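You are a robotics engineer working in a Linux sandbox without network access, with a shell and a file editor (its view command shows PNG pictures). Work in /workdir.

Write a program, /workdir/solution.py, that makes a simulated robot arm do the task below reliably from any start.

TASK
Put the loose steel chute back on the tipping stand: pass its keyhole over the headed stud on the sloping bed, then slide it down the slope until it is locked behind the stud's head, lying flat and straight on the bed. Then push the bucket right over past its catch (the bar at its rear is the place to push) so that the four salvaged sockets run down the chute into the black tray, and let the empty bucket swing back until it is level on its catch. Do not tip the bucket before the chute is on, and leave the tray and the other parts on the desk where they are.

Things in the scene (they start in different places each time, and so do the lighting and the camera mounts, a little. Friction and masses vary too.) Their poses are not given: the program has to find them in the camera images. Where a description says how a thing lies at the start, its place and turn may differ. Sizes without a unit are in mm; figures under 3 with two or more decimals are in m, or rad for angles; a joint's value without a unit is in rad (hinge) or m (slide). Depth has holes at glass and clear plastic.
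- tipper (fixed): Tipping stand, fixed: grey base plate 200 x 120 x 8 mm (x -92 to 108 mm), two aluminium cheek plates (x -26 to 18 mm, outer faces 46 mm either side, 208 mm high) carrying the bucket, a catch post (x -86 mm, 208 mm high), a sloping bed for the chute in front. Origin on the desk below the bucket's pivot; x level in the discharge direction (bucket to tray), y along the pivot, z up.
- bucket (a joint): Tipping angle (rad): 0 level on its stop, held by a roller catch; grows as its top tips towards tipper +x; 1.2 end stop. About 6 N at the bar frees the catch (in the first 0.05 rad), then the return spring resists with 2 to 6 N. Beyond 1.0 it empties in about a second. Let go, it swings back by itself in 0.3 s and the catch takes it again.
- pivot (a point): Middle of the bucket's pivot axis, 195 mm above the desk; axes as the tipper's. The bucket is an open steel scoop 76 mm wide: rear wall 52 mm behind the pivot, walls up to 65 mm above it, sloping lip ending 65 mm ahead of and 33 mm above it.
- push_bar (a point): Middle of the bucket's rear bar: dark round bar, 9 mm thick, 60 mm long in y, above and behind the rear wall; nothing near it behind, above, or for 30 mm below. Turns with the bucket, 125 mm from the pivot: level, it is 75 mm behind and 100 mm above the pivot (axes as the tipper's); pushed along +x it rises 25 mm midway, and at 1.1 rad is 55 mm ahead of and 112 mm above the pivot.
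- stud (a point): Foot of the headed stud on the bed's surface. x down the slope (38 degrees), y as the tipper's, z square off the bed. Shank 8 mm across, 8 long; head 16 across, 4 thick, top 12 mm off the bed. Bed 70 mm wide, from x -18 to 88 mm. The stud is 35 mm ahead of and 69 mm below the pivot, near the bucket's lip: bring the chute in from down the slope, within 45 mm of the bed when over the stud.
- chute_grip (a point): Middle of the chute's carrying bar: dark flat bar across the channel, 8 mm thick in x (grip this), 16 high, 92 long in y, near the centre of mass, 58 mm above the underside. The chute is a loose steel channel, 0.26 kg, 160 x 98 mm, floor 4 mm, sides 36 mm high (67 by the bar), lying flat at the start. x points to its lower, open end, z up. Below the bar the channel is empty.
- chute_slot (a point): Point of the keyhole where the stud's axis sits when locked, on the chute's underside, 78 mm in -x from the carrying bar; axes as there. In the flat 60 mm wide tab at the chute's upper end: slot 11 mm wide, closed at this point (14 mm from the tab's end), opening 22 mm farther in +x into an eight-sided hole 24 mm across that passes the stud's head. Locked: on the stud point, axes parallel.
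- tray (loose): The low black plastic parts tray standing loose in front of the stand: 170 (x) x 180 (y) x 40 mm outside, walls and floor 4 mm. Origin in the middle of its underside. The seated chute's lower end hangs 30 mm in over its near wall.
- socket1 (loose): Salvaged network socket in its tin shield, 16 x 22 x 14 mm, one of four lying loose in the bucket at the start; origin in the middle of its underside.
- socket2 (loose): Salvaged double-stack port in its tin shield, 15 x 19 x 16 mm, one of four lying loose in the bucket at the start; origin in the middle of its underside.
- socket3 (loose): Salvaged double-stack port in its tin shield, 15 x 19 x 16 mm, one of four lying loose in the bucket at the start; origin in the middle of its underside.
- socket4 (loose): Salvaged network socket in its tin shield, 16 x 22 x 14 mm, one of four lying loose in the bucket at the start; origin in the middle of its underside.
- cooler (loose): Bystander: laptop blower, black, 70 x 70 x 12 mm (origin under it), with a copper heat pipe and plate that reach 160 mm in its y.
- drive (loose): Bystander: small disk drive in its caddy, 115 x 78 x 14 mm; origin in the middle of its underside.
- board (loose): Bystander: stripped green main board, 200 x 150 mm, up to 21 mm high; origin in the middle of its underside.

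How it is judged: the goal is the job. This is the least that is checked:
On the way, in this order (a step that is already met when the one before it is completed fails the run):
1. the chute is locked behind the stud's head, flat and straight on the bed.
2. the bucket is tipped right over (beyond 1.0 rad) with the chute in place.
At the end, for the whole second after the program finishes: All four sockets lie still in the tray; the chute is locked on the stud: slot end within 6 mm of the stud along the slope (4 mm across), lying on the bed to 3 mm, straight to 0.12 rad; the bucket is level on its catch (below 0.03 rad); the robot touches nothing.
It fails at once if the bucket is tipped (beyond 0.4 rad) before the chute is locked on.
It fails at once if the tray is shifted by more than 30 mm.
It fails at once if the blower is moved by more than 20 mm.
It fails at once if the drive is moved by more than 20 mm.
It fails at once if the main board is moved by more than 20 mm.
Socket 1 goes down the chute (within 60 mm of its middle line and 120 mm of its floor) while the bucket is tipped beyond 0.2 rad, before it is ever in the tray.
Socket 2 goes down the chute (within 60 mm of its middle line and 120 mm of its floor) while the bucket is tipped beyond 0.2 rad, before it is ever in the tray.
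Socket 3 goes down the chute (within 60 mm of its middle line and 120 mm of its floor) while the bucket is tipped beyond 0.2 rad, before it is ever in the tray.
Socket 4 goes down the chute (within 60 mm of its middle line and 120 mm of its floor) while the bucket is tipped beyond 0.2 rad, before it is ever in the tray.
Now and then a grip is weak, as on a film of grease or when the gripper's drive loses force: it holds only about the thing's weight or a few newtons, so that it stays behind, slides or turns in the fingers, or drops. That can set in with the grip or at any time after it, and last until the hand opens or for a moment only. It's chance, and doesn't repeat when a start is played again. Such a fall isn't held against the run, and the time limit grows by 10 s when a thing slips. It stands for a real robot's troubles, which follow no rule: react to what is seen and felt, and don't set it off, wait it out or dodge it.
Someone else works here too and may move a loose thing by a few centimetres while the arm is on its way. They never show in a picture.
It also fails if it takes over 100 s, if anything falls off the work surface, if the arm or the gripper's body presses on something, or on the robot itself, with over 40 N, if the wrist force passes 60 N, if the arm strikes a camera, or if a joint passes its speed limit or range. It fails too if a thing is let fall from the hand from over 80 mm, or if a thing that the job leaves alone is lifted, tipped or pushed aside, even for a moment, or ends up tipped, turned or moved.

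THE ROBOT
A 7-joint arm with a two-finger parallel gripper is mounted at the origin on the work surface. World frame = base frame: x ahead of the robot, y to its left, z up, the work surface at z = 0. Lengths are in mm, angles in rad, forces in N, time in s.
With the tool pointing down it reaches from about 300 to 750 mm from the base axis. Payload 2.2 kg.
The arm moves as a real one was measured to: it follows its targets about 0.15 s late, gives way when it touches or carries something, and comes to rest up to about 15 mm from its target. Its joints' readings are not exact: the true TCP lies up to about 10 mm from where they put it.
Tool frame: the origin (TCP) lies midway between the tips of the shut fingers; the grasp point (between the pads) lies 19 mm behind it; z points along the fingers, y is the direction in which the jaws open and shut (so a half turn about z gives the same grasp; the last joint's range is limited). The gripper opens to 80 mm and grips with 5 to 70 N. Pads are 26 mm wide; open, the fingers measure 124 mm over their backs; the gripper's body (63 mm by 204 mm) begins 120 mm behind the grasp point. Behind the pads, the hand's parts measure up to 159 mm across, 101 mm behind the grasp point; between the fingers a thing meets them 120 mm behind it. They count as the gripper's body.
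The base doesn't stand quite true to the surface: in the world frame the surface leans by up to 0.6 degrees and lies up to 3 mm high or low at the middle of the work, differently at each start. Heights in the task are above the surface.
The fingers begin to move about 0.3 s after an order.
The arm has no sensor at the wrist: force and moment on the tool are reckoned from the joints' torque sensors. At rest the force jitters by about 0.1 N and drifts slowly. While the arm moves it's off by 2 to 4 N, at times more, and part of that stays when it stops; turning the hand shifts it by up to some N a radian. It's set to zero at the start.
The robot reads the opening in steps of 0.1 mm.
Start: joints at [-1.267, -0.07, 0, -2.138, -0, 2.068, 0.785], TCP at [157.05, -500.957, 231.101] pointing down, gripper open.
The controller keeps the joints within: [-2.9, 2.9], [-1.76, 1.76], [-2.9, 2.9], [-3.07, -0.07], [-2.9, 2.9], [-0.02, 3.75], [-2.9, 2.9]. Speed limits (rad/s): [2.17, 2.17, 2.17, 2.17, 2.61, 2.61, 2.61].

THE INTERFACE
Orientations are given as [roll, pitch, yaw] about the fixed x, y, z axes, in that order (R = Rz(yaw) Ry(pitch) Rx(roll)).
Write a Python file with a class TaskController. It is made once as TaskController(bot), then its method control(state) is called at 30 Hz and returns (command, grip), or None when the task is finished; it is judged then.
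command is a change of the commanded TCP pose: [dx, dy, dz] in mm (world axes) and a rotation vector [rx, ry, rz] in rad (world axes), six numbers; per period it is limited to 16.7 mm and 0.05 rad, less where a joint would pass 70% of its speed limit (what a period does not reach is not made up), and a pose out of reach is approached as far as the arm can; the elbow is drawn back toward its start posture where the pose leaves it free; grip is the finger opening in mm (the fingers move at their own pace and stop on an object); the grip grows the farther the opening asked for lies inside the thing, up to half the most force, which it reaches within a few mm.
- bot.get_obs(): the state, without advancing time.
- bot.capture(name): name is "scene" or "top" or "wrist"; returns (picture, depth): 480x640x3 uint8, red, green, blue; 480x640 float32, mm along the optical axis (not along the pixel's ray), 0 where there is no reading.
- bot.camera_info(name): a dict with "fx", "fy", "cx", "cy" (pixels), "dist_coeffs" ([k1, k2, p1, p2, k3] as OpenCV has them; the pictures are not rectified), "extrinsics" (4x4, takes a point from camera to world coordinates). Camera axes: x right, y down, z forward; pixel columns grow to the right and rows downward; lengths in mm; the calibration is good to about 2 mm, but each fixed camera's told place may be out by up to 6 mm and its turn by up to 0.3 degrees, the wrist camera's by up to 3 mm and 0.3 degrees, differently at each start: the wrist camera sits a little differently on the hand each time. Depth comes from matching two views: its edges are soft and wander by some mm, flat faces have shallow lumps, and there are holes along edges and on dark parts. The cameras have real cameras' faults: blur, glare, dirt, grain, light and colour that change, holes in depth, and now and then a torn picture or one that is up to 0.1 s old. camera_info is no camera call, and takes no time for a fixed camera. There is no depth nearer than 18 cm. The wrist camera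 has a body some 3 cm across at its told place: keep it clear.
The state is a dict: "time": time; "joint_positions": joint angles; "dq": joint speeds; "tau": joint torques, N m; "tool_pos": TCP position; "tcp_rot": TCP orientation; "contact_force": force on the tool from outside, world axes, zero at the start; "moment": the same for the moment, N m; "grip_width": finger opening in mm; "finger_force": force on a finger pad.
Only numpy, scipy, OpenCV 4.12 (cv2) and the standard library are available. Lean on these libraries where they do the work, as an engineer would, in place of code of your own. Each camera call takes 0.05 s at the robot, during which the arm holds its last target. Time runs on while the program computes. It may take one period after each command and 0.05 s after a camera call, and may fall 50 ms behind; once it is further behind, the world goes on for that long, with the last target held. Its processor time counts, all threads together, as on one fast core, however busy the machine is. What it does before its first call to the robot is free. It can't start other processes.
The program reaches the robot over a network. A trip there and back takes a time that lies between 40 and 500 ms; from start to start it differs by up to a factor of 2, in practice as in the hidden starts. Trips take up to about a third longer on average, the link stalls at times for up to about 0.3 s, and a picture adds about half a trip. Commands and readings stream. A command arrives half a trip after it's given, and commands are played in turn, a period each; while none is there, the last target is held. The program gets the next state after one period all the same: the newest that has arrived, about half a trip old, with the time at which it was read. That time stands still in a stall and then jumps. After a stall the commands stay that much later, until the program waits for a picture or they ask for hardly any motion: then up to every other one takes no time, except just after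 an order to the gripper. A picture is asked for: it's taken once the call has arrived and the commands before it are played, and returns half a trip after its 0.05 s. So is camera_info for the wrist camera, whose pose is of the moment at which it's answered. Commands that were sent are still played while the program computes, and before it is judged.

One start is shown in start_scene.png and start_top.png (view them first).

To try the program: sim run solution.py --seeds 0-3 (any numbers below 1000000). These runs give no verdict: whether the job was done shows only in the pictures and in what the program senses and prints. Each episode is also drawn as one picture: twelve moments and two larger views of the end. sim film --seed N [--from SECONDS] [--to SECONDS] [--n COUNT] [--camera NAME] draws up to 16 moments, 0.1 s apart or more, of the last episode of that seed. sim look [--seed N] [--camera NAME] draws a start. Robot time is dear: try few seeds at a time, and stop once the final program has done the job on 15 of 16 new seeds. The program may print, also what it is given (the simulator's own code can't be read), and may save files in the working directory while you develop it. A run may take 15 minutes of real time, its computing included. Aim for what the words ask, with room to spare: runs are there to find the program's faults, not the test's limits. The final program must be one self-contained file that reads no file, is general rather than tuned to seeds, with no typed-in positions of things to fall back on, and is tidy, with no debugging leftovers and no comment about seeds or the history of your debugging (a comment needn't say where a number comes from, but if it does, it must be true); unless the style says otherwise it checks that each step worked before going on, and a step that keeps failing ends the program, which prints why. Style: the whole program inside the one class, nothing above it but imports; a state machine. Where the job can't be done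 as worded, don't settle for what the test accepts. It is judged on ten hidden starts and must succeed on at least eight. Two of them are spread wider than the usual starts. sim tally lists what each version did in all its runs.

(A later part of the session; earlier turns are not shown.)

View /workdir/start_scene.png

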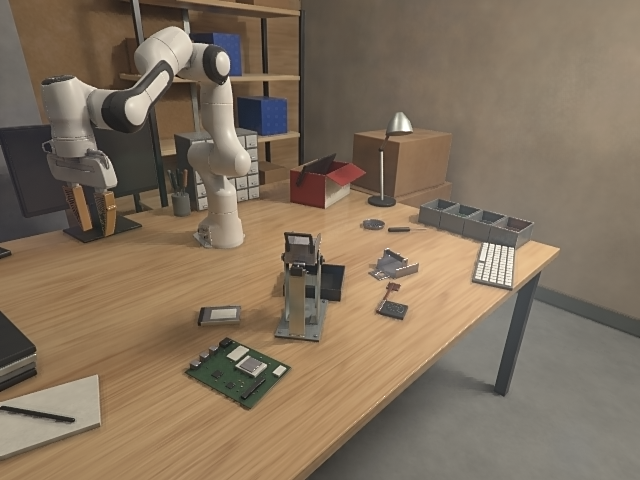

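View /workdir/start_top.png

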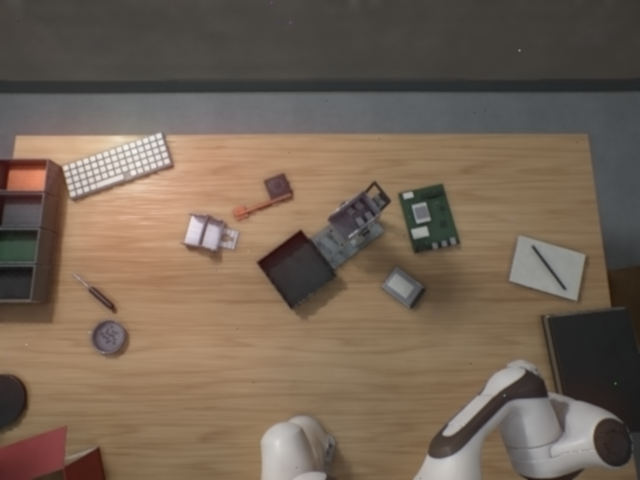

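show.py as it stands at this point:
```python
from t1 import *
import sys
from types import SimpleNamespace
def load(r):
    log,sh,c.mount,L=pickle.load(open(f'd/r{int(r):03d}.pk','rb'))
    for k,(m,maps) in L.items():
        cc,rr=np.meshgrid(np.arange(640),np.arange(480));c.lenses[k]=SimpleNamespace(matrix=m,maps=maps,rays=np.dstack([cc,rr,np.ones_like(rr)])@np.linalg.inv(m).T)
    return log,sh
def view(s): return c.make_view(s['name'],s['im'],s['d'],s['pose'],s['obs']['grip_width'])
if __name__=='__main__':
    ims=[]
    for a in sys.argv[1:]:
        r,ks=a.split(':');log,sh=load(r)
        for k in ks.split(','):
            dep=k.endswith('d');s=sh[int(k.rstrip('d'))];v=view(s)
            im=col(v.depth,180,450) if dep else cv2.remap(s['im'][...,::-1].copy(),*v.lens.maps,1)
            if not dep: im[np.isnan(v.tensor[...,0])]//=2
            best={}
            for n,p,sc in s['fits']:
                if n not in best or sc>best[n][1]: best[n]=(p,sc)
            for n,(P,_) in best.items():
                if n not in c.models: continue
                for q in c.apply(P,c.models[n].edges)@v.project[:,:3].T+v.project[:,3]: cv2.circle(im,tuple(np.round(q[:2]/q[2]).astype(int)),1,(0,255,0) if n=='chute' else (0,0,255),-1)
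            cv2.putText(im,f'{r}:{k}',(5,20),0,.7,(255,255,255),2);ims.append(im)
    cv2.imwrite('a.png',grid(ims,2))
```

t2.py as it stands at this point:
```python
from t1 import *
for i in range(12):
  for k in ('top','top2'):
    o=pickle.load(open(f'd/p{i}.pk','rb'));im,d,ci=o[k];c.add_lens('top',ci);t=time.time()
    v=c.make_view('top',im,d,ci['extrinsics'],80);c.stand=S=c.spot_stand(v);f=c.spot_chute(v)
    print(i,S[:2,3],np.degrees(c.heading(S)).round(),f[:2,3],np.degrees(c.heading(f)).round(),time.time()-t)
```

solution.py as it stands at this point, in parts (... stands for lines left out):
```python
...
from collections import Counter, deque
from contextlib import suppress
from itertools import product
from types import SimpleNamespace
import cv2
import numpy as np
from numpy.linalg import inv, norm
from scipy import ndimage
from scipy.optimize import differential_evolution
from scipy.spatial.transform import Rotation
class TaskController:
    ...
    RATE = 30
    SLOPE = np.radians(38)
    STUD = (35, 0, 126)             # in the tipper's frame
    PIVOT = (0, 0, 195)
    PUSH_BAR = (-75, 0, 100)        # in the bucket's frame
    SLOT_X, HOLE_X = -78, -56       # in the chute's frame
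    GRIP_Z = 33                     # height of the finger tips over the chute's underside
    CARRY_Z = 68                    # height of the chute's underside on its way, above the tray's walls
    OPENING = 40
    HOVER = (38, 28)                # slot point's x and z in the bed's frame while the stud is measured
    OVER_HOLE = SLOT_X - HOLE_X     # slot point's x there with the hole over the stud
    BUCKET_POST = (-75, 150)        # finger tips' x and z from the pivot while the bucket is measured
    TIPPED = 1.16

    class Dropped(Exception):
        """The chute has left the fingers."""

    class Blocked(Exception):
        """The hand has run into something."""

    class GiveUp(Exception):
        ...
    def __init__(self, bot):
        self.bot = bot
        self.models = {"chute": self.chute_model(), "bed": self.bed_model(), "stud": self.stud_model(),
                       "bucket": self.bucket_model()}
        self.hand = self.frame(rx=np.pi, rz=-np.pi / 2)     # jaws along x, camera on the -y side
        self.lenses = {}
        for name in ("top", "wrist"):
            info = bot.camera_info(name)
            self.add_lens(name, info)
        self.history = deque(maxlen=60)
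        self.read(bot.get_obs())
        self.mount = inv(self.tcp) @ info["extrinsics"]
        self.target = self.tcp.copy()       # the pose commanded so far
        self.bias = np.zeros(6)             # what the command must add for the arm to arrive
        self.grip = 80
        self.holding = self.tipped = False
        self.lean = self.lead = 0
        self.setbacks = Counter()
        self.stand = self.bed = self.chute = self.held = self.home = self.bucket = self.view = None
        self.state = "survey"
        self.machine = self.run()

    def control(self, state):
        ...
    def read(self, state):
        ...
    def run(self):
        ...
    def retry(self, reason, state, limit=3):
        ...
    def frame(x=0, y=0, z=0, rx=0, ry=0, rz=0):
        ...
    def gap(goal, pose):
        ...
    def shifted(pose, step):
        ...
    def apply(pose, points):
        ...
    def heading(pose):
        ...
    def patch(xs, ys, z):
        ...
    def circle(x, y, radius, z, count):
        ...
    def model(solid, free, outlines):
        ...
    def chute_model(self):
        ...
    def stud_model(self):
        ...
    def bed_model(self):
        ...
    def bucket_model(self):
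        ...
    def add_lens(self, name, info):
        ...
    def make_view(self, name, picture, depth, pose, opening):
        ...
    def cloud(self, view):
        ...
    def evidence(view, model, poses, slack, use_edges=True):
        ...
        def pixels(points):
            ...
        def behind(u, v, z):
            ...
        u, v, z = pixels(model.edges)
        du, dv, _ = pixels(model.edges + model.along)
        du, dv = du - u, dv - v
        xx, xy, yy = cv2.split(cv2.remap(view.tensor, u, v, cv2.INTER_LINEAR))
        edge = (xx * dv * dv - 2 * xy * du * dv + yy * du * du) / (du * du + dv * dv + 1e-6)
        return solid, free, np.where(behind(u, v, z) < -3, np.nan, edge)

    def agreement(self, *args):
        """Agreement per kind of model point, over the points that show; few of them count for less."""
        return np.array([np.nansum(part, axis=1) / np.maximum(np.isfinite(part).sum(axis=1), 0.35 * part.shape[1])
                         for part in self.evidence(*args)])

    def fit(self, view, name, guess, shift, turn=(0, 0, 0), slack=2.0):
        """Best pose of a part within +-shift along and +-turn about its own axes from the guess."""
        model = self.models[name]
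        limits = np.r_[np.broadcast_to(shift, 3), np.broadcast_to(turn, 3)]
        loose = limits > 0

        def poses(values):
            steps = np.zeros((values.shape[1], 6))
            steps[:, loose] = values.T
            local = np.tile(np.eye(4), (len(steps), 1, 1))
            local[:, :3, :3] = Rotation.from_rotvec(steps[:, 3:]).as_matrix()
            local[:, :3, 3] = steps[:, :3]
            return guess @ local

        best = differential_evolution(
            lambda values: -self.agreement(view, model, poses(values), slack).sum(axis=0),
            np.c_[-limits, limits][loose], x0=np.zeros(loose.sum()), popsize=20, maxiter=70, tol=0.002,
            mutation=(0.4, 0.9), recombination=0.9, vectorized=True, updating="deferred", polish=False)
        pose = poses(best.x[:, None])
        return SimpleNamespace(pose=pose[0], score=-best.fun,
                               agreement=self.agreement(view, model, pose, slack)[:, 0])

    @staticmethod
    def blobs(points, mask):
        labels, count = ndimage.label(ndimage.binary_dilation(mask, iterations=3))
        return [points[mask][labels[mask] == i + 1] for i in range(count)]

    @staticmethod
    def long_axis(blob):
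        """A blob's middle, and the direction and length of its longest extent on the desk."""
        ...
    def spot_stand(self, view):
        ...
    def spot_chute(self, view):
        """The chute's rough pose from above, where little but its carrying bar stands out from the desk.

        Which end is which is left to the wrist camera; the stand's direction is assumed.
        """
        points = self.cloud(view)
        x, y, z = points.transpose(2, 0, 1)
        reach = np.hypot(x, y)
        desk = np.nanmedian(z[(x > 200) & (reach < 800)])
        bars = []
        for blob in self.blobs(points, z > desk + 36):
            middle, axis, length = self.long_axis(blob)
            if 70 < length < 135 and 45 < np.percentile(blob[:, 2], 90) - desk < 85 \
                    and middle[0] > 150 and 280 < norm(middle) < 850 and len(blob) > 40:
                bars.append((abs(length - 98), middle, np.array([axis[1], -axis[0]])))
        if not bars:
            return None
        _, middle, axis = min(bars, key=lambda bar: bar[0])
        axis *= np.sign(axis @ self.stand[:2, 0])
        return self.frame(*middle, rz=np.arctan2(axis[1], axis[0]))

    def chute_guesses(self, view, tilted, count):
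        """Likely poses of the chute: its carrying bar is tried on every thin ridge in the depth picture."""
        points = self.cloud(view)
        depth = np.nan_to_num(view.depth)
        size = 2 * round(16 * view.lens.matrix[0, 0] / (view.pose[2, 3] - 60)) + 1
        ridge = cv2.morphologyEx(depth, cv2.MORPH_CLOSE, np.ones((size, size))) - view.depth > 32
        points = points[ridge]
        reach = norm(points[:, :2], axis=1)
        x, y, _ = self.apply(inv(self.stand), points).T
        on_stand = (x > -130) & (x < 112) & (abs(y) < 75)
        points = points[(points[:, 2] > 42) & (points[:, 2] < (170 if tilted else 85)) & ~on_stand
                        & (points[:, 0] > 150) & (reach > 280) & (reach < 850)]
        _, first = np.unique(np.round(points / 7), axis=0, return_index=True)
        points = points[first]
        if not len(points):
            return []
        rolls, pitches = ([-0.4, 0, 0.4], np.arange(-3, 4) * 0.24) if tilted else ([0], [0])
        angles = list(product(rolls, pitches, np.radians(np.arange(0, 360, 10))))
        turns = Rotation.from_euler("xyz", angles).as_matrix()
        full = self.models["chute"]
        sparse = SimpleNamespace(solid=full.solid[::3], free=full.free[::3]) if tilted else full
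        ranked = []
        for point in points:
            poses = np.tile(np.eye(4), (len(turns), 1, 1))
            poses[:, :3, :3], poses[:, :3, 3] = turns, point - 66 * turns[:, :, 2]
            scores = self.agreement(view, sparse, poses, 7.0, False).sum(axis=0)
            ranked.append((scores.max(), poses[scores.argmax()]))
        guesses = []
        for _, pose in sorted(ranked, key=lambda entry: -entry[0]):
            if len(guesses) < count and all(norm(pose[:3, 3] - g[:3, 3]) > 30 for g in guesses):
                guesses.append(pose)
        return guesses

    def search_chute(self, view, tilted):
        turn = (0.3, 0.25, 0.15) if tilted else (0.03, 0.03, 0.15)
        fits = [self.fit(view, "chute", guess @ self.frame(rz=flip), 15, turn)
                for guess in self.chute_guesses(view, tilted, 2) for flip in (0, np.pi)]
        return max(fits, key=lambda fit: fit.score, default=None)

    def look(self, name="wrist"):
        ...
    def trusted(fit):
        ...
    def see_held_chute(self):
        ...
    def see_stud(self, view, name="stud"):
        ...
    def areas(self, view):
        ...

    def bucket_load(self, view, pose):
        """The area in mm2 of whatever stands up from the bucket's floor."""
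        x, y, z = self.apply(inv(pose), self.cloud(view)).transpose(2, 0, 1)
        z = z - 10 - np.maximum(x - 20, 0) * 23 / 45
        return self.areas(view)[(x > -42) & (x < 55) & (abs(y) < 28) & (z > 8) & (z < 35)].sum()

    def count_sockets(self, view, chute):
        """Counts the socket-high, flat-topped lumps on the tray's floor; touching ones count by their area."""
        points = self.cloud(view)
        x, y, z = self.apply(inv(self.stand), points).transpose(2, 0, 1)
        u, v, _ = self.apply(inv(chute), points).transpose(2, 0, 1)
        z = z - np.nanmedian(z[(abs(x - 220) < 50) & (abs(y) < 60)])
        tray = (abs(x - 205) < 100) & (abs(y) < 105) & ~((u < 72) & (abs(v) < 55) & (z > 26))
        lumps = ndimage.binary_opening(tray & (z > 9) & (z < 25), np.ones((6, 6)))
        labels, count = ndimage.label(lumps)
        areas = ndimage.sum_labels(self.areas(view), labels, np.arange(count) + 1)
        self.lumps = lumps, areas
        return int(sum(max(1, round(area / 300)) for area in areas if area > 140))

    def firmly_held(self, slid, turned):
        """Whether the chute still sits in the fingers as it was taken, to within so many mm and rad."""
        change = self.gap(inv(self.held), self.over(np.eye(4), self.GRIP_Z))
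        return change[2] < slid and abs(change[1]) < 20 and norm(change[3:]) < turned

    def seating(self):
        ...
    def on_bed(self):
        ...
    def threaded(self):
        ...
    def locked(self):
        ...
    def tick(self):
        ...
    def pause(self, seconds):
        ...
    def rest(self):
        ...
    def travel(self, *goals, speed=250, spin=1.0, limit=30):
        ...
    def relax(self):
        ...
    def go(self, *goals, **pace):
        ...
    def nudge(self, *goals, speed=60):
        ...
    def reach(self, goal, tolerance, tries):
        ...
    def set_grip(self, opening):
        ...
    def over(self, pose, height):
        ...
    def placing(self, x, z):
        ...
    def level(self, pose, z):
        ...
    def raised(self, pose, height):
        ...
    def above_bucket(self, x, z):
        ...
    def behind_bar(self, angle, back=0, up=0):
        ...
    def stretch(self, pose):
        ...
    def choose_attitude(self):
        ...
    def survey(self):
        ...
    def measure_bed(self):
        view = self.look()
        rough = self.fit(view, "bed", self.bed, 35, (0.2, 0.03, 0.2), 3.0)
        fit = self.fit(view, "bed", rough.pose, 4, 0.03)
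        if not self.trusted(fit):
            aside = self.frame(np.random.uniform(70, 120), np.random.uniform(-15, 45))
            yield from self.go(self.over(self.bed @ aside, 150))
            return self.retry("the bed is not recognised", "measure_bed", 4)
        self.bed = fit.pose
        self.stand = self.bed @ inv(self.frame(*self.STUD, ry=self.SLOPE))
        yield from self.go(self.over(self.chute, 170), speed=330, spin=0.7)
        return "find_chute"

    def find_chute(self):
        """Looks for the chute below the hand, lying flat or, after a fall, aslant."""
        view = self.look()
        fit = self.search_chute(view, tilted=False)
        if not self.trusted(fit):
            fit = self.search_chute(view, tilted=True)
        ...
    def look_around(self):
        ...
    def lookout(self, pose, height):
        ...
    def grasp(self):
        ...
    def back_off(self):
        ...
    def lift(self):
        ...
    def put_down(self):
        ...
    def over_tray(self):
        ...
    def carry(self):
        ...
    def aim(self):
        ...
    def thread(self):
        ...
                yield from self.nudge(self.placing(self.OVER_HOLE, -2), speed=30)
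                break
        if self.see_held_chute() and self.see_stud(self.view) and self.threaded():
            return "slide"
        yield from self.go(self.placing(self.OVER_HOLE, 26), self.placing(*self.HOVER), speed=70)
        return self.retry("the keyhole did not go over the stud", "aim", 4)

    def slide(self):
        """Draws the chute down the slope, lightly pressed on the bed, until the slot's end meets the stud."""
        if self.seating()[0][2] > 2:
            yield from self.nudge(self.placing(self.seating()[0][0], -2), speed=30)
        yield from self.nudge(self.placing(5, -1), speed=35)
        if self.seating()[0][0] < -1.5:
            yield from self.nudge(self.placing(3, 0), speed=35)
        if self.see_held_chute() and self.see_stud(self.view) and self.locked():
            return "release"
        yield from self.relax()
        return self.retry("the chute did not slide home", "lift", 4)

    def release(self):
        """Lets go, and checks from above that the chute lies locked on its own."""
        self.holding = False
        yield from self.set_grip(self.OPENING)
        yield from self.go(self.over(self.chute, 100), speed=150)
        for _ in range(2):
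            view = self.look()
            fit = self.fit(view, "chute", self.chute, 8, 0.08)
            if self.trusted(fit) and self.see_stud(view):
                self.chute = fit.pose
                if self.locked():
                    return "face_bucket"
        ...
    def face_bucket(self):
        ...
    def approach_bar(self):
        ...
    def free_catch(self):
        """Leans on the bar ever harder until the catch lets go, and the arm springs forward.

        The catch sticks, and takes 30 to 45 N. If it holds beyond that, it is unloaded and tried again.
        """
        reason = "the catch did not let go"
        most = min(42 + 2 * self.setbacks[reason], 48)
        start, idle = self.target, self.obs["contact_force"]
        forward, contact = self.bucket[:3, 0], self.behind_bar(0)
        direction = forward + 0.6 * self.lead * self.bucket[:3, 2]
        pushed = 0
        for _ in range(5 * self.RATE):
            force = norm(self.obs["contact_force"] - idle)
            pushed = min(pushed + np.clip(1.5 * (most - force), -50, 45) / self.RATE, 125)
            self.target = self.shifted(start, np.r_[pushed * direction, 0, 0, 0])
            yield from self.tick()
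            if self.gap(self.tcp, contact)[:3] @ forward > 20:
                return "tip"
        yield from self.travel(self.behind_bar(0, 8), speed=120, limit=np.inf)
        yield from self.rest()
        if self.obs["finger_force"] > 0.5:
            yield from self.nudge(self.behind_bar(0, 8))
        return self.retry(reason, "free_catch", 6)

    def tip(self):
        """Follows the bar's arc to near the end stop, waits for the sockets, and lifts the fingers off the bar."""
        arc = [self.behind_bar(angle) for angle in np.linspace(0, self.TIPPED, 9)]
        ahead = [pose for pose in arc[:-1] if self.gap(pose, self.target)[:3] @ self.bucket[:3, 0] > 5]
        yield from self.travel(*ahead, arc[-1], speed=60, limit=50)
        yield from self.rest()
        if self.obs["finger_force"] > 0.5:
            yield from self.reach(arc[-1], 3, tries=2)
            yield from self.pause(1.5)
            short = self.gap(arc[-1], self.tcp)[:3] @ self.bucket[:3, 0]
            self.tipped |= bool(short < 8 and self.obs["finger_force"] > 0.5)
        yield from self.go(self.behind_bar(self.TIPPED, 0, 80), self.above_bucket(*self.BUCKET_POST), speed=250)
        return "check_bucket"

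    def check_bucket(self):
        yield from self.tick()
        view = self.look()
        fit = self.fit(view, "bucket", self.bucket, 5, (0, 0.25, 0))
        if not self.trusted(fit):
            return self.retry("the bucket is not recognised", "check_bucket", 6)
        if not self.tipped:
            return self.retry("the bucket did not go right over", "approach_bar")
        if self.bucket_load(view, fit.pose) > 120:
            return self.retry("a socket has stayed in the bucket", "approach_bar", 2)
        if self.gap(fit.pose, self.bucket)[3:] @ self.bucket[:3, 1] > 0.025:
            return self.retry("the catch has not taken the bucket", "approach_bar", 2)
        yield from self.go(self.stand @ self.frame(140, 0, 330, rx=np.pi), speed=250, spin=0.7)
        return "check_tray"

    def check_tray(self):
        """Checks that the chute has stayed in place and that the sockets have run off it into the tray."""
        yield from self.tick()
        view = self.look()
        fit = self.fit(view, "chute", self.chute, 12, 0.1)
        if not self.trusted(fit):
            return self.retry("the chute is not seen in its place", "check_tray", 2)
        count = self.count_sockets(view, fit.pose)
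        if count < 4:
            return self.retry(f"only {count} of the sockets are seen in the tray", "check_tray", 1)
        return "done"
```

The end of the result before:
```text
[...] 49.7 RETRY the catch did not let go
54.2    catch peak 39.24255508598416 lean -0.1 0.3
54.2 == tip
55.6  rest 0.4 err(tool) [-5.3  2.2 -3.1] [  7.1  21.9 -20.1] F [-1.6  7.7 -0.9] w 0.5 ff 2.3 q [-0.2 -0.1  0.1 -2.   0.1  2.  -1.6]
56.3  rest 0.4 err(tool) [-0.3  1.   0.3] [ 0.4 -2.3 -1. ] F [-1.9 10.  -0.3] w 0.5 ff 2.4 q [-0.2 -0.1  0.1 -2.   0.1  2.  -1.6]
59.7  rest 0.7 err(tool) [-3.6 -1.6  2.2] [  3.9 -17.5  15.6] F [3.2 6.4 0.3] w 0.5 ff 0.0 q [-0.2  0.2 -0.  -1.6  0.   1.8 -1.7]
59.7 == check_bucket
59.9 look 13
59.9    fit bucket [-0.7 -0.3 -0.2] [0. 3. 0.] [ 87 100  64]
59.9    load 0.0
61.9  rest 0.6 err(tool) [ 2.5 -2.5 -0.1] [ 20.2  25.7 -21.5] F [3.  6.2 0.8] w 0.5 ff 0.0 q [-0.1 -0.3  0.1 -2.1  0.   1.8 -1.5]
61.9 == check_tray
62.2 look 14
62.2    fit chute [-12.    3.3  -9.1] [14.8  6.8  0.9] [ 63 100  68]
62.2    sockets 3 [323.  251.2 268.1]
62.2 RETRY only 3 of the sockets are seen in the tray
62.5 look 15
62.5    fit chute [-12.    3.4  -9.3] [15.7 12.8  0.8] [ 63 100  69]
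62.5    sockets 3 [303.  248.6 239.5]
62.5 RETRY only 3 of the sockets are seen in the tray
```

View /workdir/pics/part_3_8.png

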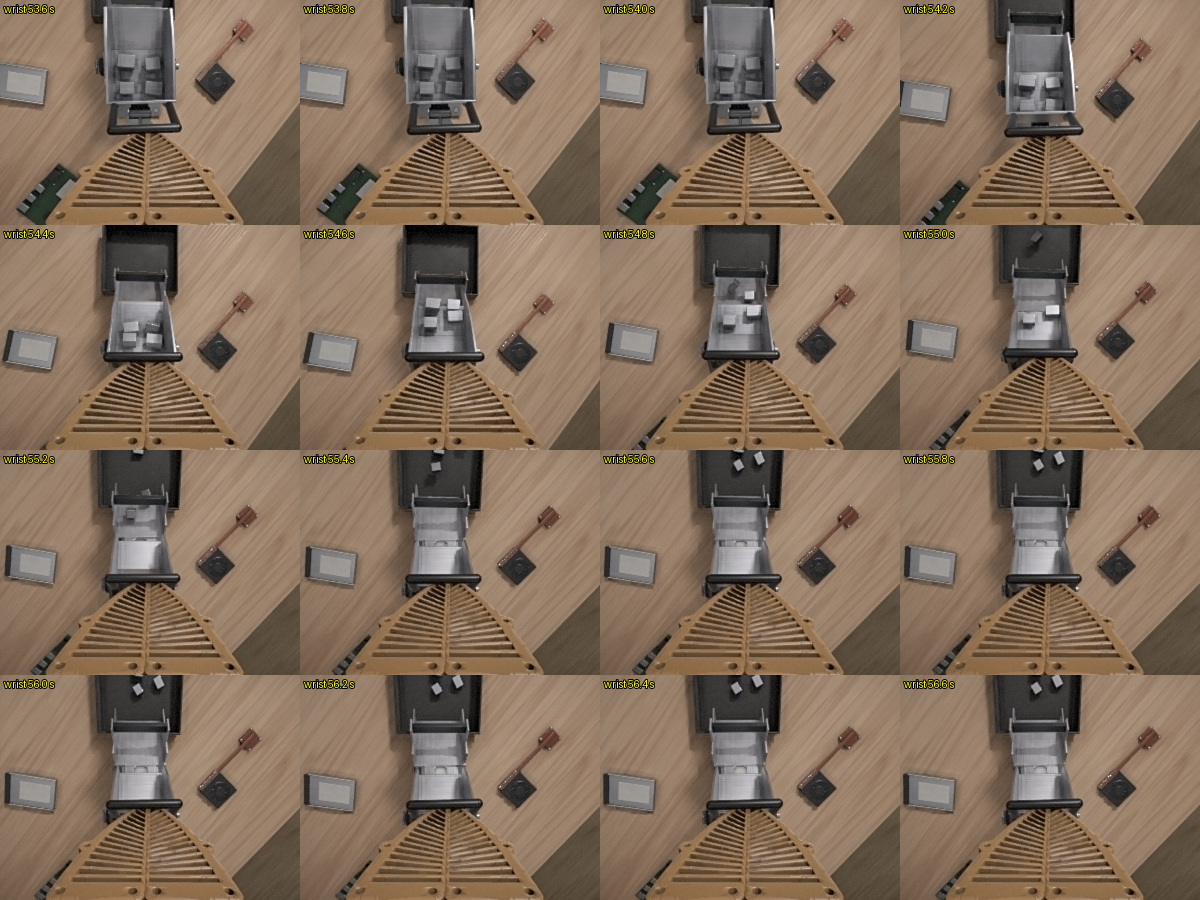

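```bash
cd /workdir; sim film --seed 8 --from 54.7 --to 55.5 --n 9 --camera wrist; sim film --seed 8 --from 54.6 --to 55.4 --n 4 --camera scene;  sim film --seed 8 --from 60.4 --to 61.3 --n 4 --camera wrist; python3 -c "
import cv2,numpy as np
a=[cv2.imread(f'pics/part_{i}_8.png') for i in (4,5,6)];print([x.shape for x in a])
w=max(x.shape[1] for x in a);cv2.imwrite('a.png',np.vstack([np.pad(x,((0,0),(0,w-x.shape[1]),(0,0))) for x in a]))"
```

View /workdir/a.png

```text
picture: /workdir/pics/part_4_8.png
picture: /workdir/pics/part_5_8.png
picture: /workdir/pics/part_6_8.png
[(900, 1200, 3), (900, 1200, 3), (900, 1200, 3)]
```

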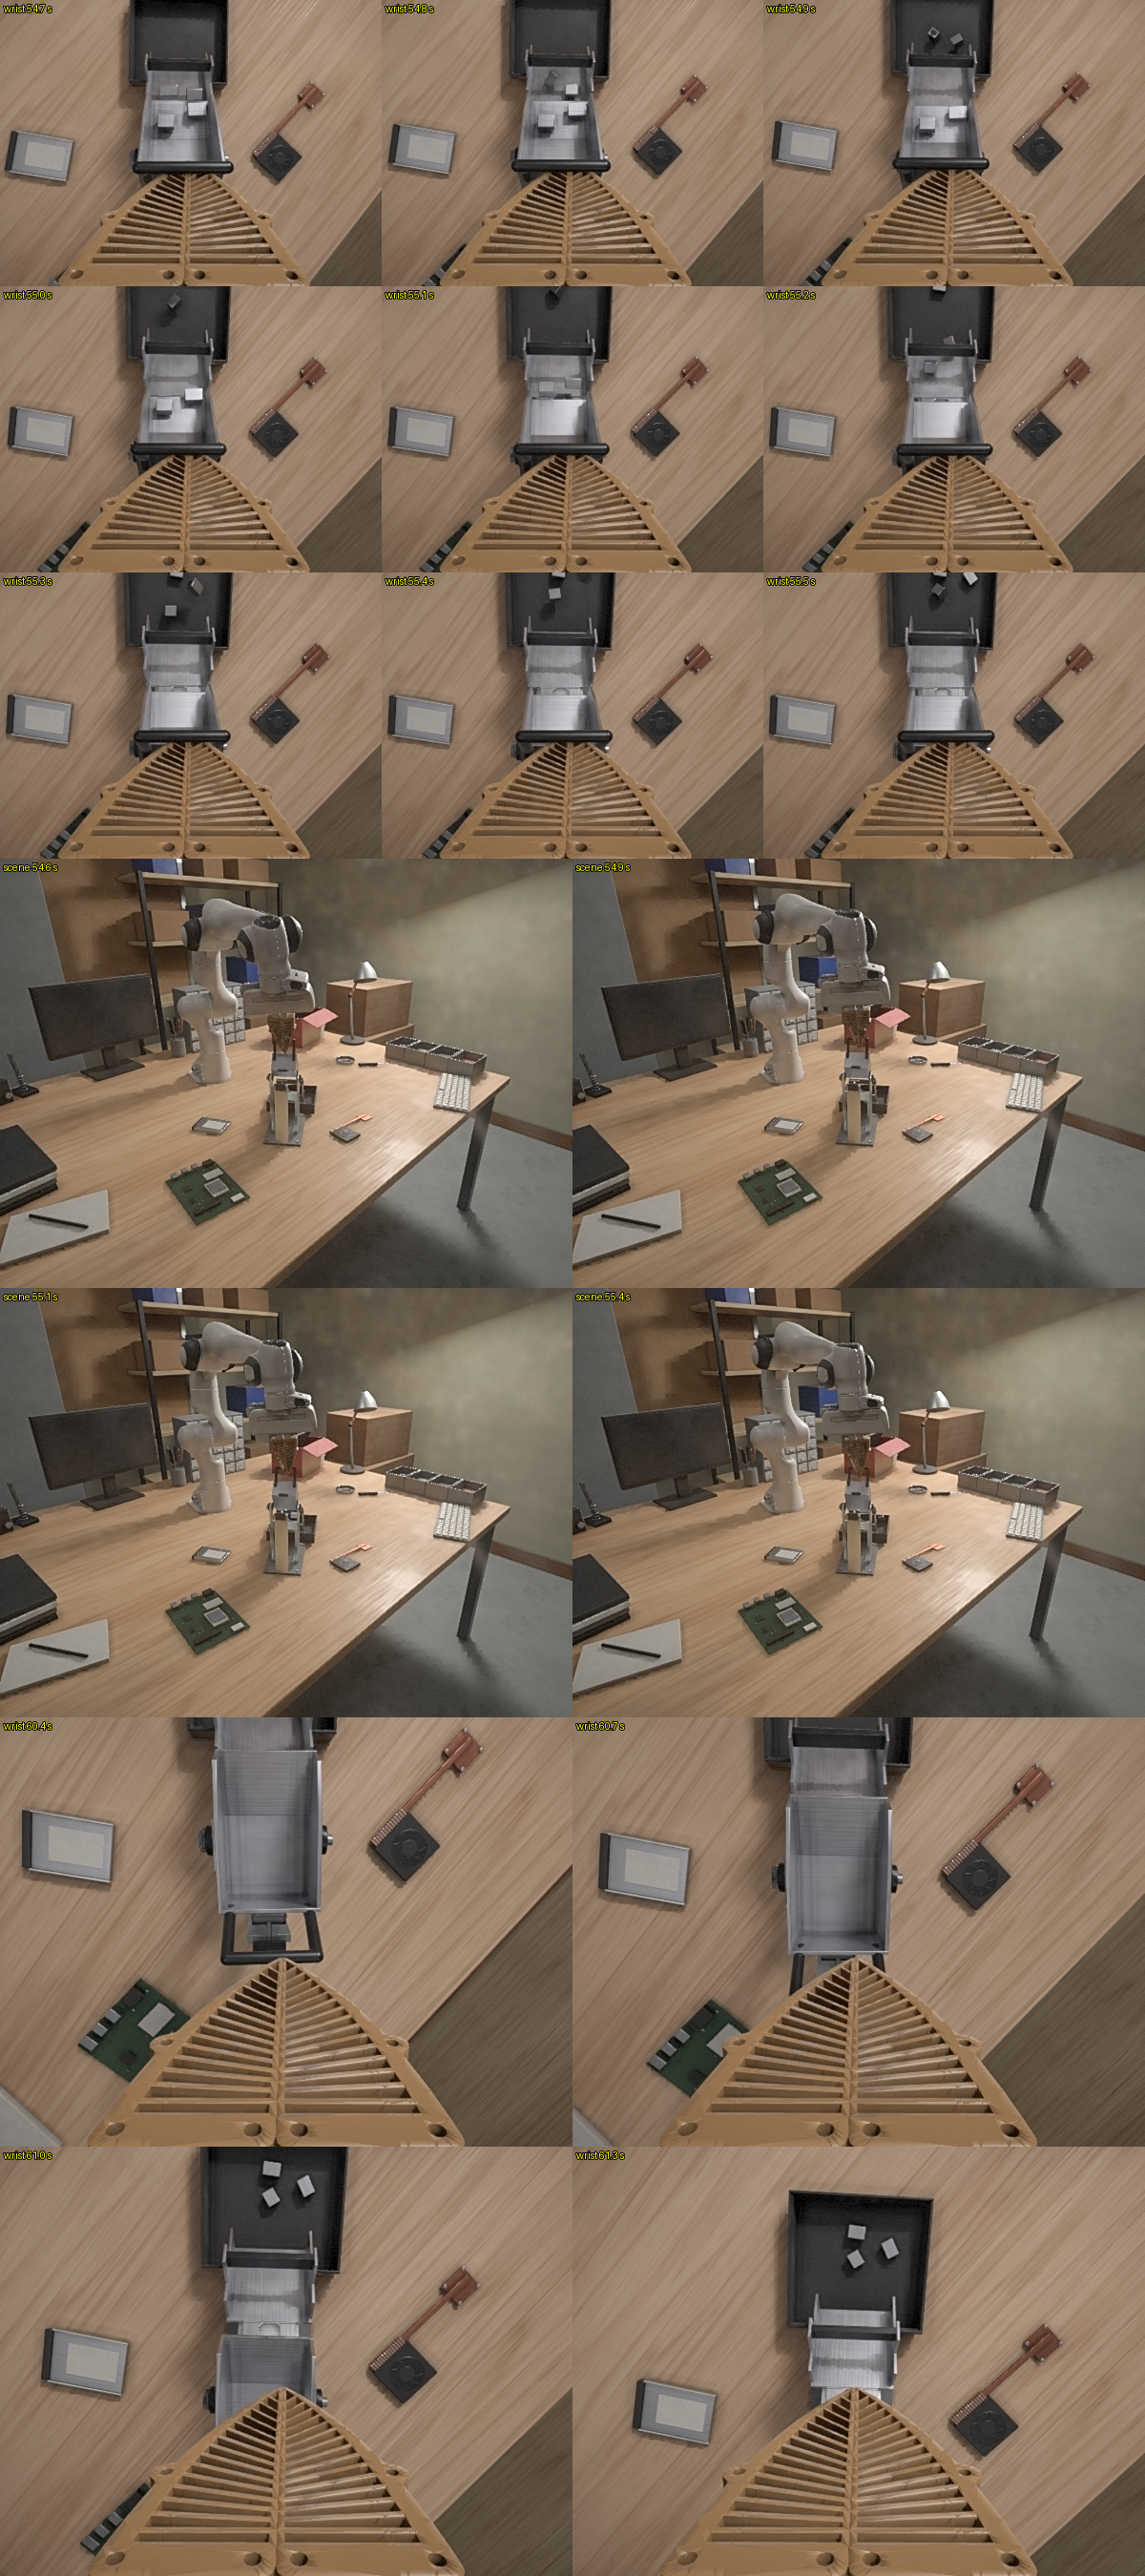

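```bash
cd /workdir; python3 - <<'E'
s=open('solution.py').read()
def cut(a,b,new):
    global s
    i=s.index(a);j=s.index(b,i) if b else len(s);s=s[:i]+new+s[j:]
def rep(a,b):
    global s
    assert a in s,a
    s=s.replace(a,b)
cut('    def agreement(','    def fit(','''    def agreement(self, view, model, poses, slack, use_edges=True, least=0.35):
        """Mean evidence per kind of model point, over those that show but at least a share of them all."""
        return np.array([np.nansum(part, axis=1) / np.maximum(np.isfinite(part).sum(axis=1), least * part.shape[1])
                         for part in self.evidence(view, model, poses, slack, use_edges)])

''')
rep("turn=(0, 0, 0), slack=2.0):","turn=0, slack=2.0, least=0.35):")
rep("poses(values), slack).sum","poses(values), slack, least=least).sum")
rep("model, pose, slack)[:, 0]","model, pose, slack, least=least)[:, 0]")
rep("poses, 7.0, False).sum","poses, 7.0, False, 0.85).sum")
rep("15, turn)\n","15, turn, least=0.7)\n")
rep("self.chute_guesses(view, tilted, 2)","self.chute_guesses(view, tilted, 3 if tilted else 2)")
rep('''    def blobs(points, mask):
        labels, count = ndimage.label(ndimage.binary_dilation(mask, iterations=3))''','''    def blobs(points, mask, bridge=3):
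        """The points of each patch of a mask, bridging holes in the depth by so many pixels from each side."""
        labels, count = ndimage.label(ndimage.binary_dilation(mask, iterations=bridge))''')
rep("for blob in self.blobs(points, z > desk + 36):","for blob in self.blobs(points, z > desk + 36, 6):")
rep("max(1, round(area / 300))","np.ceil((area - 120) / 280)")
rep('''    def firmly_held(''','''    def find_stray(self, view, near):
        """The pose for gripping a socket that lies free on the desk, the one nearest to a place; or None."""
        points = self.cloud(view)
        desk = points[::8, ::8].reshape(-1, 3)
        desk = desk[abs(desk[:, 2] - np.nanmedian(desk[:, 2])) < 5]
        slopes = np.linalg.lstsq(np.c_[desk[:, :2], np.ones(len(desk))], desk[:, 2], rcond=None)[0]
        points[..., 2] -= points[..., :2] @ slopes[:2] + slopes[2]
        standing = ndimage.binary_opening(points[..., 2] > 4, iterations=2)
        grips = []
        for blob in self.blobs(points, standing):
            if len(blob) < 80 or self.long_axis(blob)[2] > 36:
                continue
            top = np.percentile(blob[:, 2], 80)
            middle, sides, angle = cv2.minAreaRect(blob[blob[:, 2] > 0.75 * top, :2].astype(np.float32))
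            if not (12 < top < 24 and 11 < min(sides) < 21 and max(sides) < 27):
                continue
            for quarter in range(4):
                pose = self.frame(*middle, slopes @ (*middle, 1), rz=np.radians(angle + 90 * quarter))
                x, y, z = self.apply(inv(pose), points[standing]).T
                swept = (abs(x) > 16) & (abs(x) < 32 + 0.45 * z) & (abs(y) < 19)
                if swept.sum() < 15 and pose[:3, 0] @ self.stand[:3, :3] @ (1, 0.5, 0) > 0:
                    grips.append((norm(pose[:2, 3] - near[:2]) + sides[quarter % 2], pose))
        return min(grips, key=lambda grip: grip[0])[1] if grips else None

    def firmly_held(''')
cut('    def slide(','        if self.see_held_chute() and self.see_stud(self.view) and self.locked','''    def slide(self):
        """Draws the chute down the slope, lightly pressed on the bed, until the slot's end meets the stud.

        It goes in steps and is centred before the slot's mouth, where the shank would jam off-centre.
        """
        for _ in range(8):
            (x, y, z), _ = self.seating()
            if x > -1.5:
                break
            if x > -9:
                x = 4
            elif z > 2.5 or (x > -17 and abs(y) > 1.3):
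                x = min(x, -14)
            else:
                x += 8
            yield from self.nudge(self.placing(x, -0.5), speed=35)
            if norm(self.gap(self.target, self.tcp)[:3]) > 22:
                break
''')
rep('''        for _ in range(5 * self.RATE):
''','''        for _ in range(round(4.3 * self.RATE)):
''')
rep("1.5 * (most - force), -50, 45)","2 * (most - force), -50, 45)")
rep("0.6 * self.lead","0.9 * self.lead")
rep("speed=120, limit=np.inf","speed=180, limit=np.inf")
rep("speed=60, limit=50","speed=35, limit=50")
cut('''        yield from self.go(self.stand @ self.frame(140''',None,'''        return "check_tray"

    def check_tray(self):
        """Checks that the chute has stayed in place and that all the sockets lie in the tray."""
        reason = "not all the sockets are seen in the tray"
        x, y = ((160, 0), (280, 0), (220, -90), (220, 70))[self.setbacks[reason] % 4]
        yield from self.go(self.stand @ self.frame(x, y, 330, rx=np.pi), speed=250, spin=0.7)
        view = self.look()
        if x < 200:
            fit = self.fit(view, "chute", self.chute, 25, (0.05, 0.05, 0.15), 3.0)
            if not self.trusted(fit):
                return self.retry("the chute is not seen in its place", "check_tray", 2)
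            self.chute = fit.pose
            self.stand = self.level(fit.pose @ self.frame(self.SLOT_X), 0) @ self.frame(-self.STUD[0])
            if self.count_sockets(view) >= 4:
                return "done"
        self.stray = self.find_stray(view, self.apply(self.stand, self.TRAY))
        if self.stray is not None:
            return self.retry("a socket has bounced out of the tray", "fetch_stray")
        return self.retry(reason, "check_tray", 4)

    def fetch_stray(self):
        """Picks the socket up from the desk and lays it in the tray."""
        self.grip = self.OPENING
        yield from self.go(self.over(self.stray, 100), speed=280)
        socket = self.find_stray(self.look(), self.stray[:3, 3])
        if socket is not None:
            yield from self.nudge(self.over(socket, 30), speed=110)
            yield from self.reach(self.over(socket, 5), 2, tries=2)
            yield from self.set_grip(0)
            tray = self.frame(*self.apply(self.stand, self.TRAY), rz=self.heading(socket))
            yield from self.go(self.over(socket, 90), self.over(tray, 90), self.over(tray, 35), speed=200)
            yield from self.set_grip(30)
        yield from self.travel(self.raised(self.tcp, 120))
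        self.setbacks.pop("not all the sockets are seen in the tray", None)
        return "check_tray"
''')
rep("def count_sockets(self, view, chute):","def count_sockets(self, view):")
rep("self.apply(inv(chute), points)","self.apply(inv(self.chute), points)")
rep("    TIPPED = 1.16\n","    TIPPED = 1.16\n    TRAY = (220, 0, 0)              # middle of the tray's open part, in the tipper's frame\n")
rep("self.bucket = self.view = None","self.bucket = self.stray = self.view = None")
open('solution.py','w').write(s)
E
python3 - <<'E'
from show import *
c.hand=c.frame(rx=np.pi,rz=-np.pi/2)
for r in (10,11,12,13,7):
    log,sh=load(r)
    for k,s in enumerate(sh):
        v=view(s)
        if s['name']=='top':
            if k==0: c.stand=c.spot_stand(v);print('top',c.spot_chute(v)[:2,3])
            continue
        c.stand=s['stand']
        if s['state']=='find_chute':
            for t in (0,1):
                t0=time.time();f=c.search_chute(v,t);print(r,k,t,f.pose[:3,3],f.agreement,round(time.time()-t0,2))
        if s['state'] in('check_tray','find_chute','check_bucket'):
            t0=time.time();p=c.find_stray(v,np.zeros(3));print('  stray',r,k,None if p is None else c.apply(np.linalg.inv(c.stand),p[:3,3]),round(time.time()-t0,2))
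E
python3 t2.py | awk '{printf "%s | ", $0} NR%2==0{print ""}' | cut -c1-170
```

```text
top [516.28 276.9 ]
10 2 0 [526.34 275.99   8.64] [0.84 1.   0.71] 0.44
10 2 1 [526.37 275.91   8.59] [0.84 1.   0.7 ] 1.25
  stray 10 2 None 0.04
10 4 0 [528.42 275.32   9.1 ] [0.73 0.99 0.67] 0.47
10 4 1 [528.24 275.15   9.11] [0.73 0.99 0.67] 1.14
  stray 10 4 None 0.03
10 6 0 [528.77 273.81   9.69] [0.64 0.99 0.67] 0.46
10 6 1 [528.8  273.77   9.74] [0.65 0.99 0.66] 1.16
  stray 10 6 None 0.05
10 8 0 [528.62 274.28   9.21] [0.73 0.99 0.68] 0.47
10 8 1 [528.64 274.31   9.19] [0.73 0.99 0.68] 0.98
  stray 10 8 None 0.04
10 10 0 [528.7  274.17   9.76] [0.64 0.99 0.67] 0.36
10 10 1 [528.97 274.17   9.68] [0.64 0.99 0.66] 0.87
  stray 10 10 None 0.03
top [442.67 440.29]
11 2 0 [463.35 444.42   8.37] [0.8  1.   0.64] 0.31
11 2 1 [463.27 444.36   8.32] [0.81 1.   0.64] 1.08
  stray 11 2 None 0.07
  stray 11 13 None 0.07
  stray 11 14 None 0.06
top [595.98 364.13]
12 2 0 [588.24 343.38   1.58] [0.83 1.   0.77] 0.4
12 2 1 [588.52 344.77   2.12] [0.73 0.99 0.62] 1.03
  stray 12 2 None 0.04
  stray 12 13 None 0.05
  stray 12 14 [232.7   46.33  -1.87] 0.08
top [431.7  360.77]
13 2 0 [448.05 371.54   3.23] [0.81 1.   0.74] 0.38
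13 2 1 [448.11 371.54   3.29] [0.81 1.   0.74] 0.97
  stray 13 2 None 0.04
  stray 13 13 None 0.05
  stray 13 14 None 0.06
  stray 13 15 None 0.07
top [616.98 281.61]
7 3 0 [616.11 305.4    1.23] [0.81 1.   0.67] 0.35
7 3 1 [616.35 305.57   1.27] [0.81 1.   0.66] 0.93
  stray 7 3 None 0.04
  stray 7 13 None 0.05
  stray 7 14 None 0.07
  stray 7 15 None 0.12
0 [ 625.63 -230.15] 113.0 [483.82 466.48] 116.0 0.07018828392028809 | 0 [ 626.42 -233.14] 112.0 [478.18 462.05] 121.0 0.0570216178894043 | 
1 [ 551.18 -144.86] 108.0 [470.03 437.29] 105.0 0.06611847877502441 | 1 [ 550.3  -143.11] 114.0 [466.05 435.08] 104.0 0.08661270141601562 | 
2 [617.14  -9.3 ] 130.0 [542.51 465.7 ] 76.0 0.08322858810424805 | 2 [613.95  -8.2 ] 128.0 [544.66 465.23] 74.0 0.08220124244689941 | 
3 [616.37 -70.77] 127.0 [624.87 284.82] 116.0 0.0892176628112793 | 3 [621.36 -78.32] 127.0 [623.6  284.94] 116.0 0.07986187934875488 | 
4 [567.49 -30.22] 109.0 [452.28 416.51] 97.0 0.07206273078918457 | 4 [566.11 -28.72] 112.0 [459.1  416.14] 98.0 0.0681159496307373 | 
5 [ 636.7  -106.12] 115.0 [517.52 399.93] 107.0 0.07700085639953613 | 5 [ 637.02 -105.08] 116.0 [516.82 399.65] 111.0 0.09490180015563965 | 
6 [ 573.9  -145.82] 120.0 [448.76 444.62] 124.0 0.11177372932434082 | 6 [ 572.77 -144.49] 118.0 [450.38 445.42] 123.0 0.11988472938537598 | 
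7 [ 611.53 -201.16] 117.0 [505.93 273.07] 110.0 0.11565995216369629 | 7 [ 611.51 -201.91] 115.0 [510.79 275.31] 112.0 0.07598710060119629 | 
8 [565.63 -88.76] 129.0 [429.44 360.09] 107.0 0.07025456428527832 | 8 [563.58 -85.67] 128.0 [427.27 360.27] 106.0 0.07702803611755371 | 
9 [ 649.62 -132.86] 131.0 [599.37 361.73] 85.0 0.0991978645324707 | 9 [ 647.11 -132.12] 131.0 [600.87 363.25] 80.0 0.11272478103637695 | 
10 [ 575.11 -100.99] 119.0 [493.88 355.53] 107.0 0.0793917179107666 | 10 [ 575.76 -102.78] 112.0 [492.11 354.3 ] 107.0 0.09893560409545898 | 
11 [546.01 -65.89] 113.0 [359.39 304.6 ] 141.0 0.07886958122253418 | 11 [545.11 -66.79] 111.0 [359.38 303.97] 142.0 0.09699845314025879 |
```

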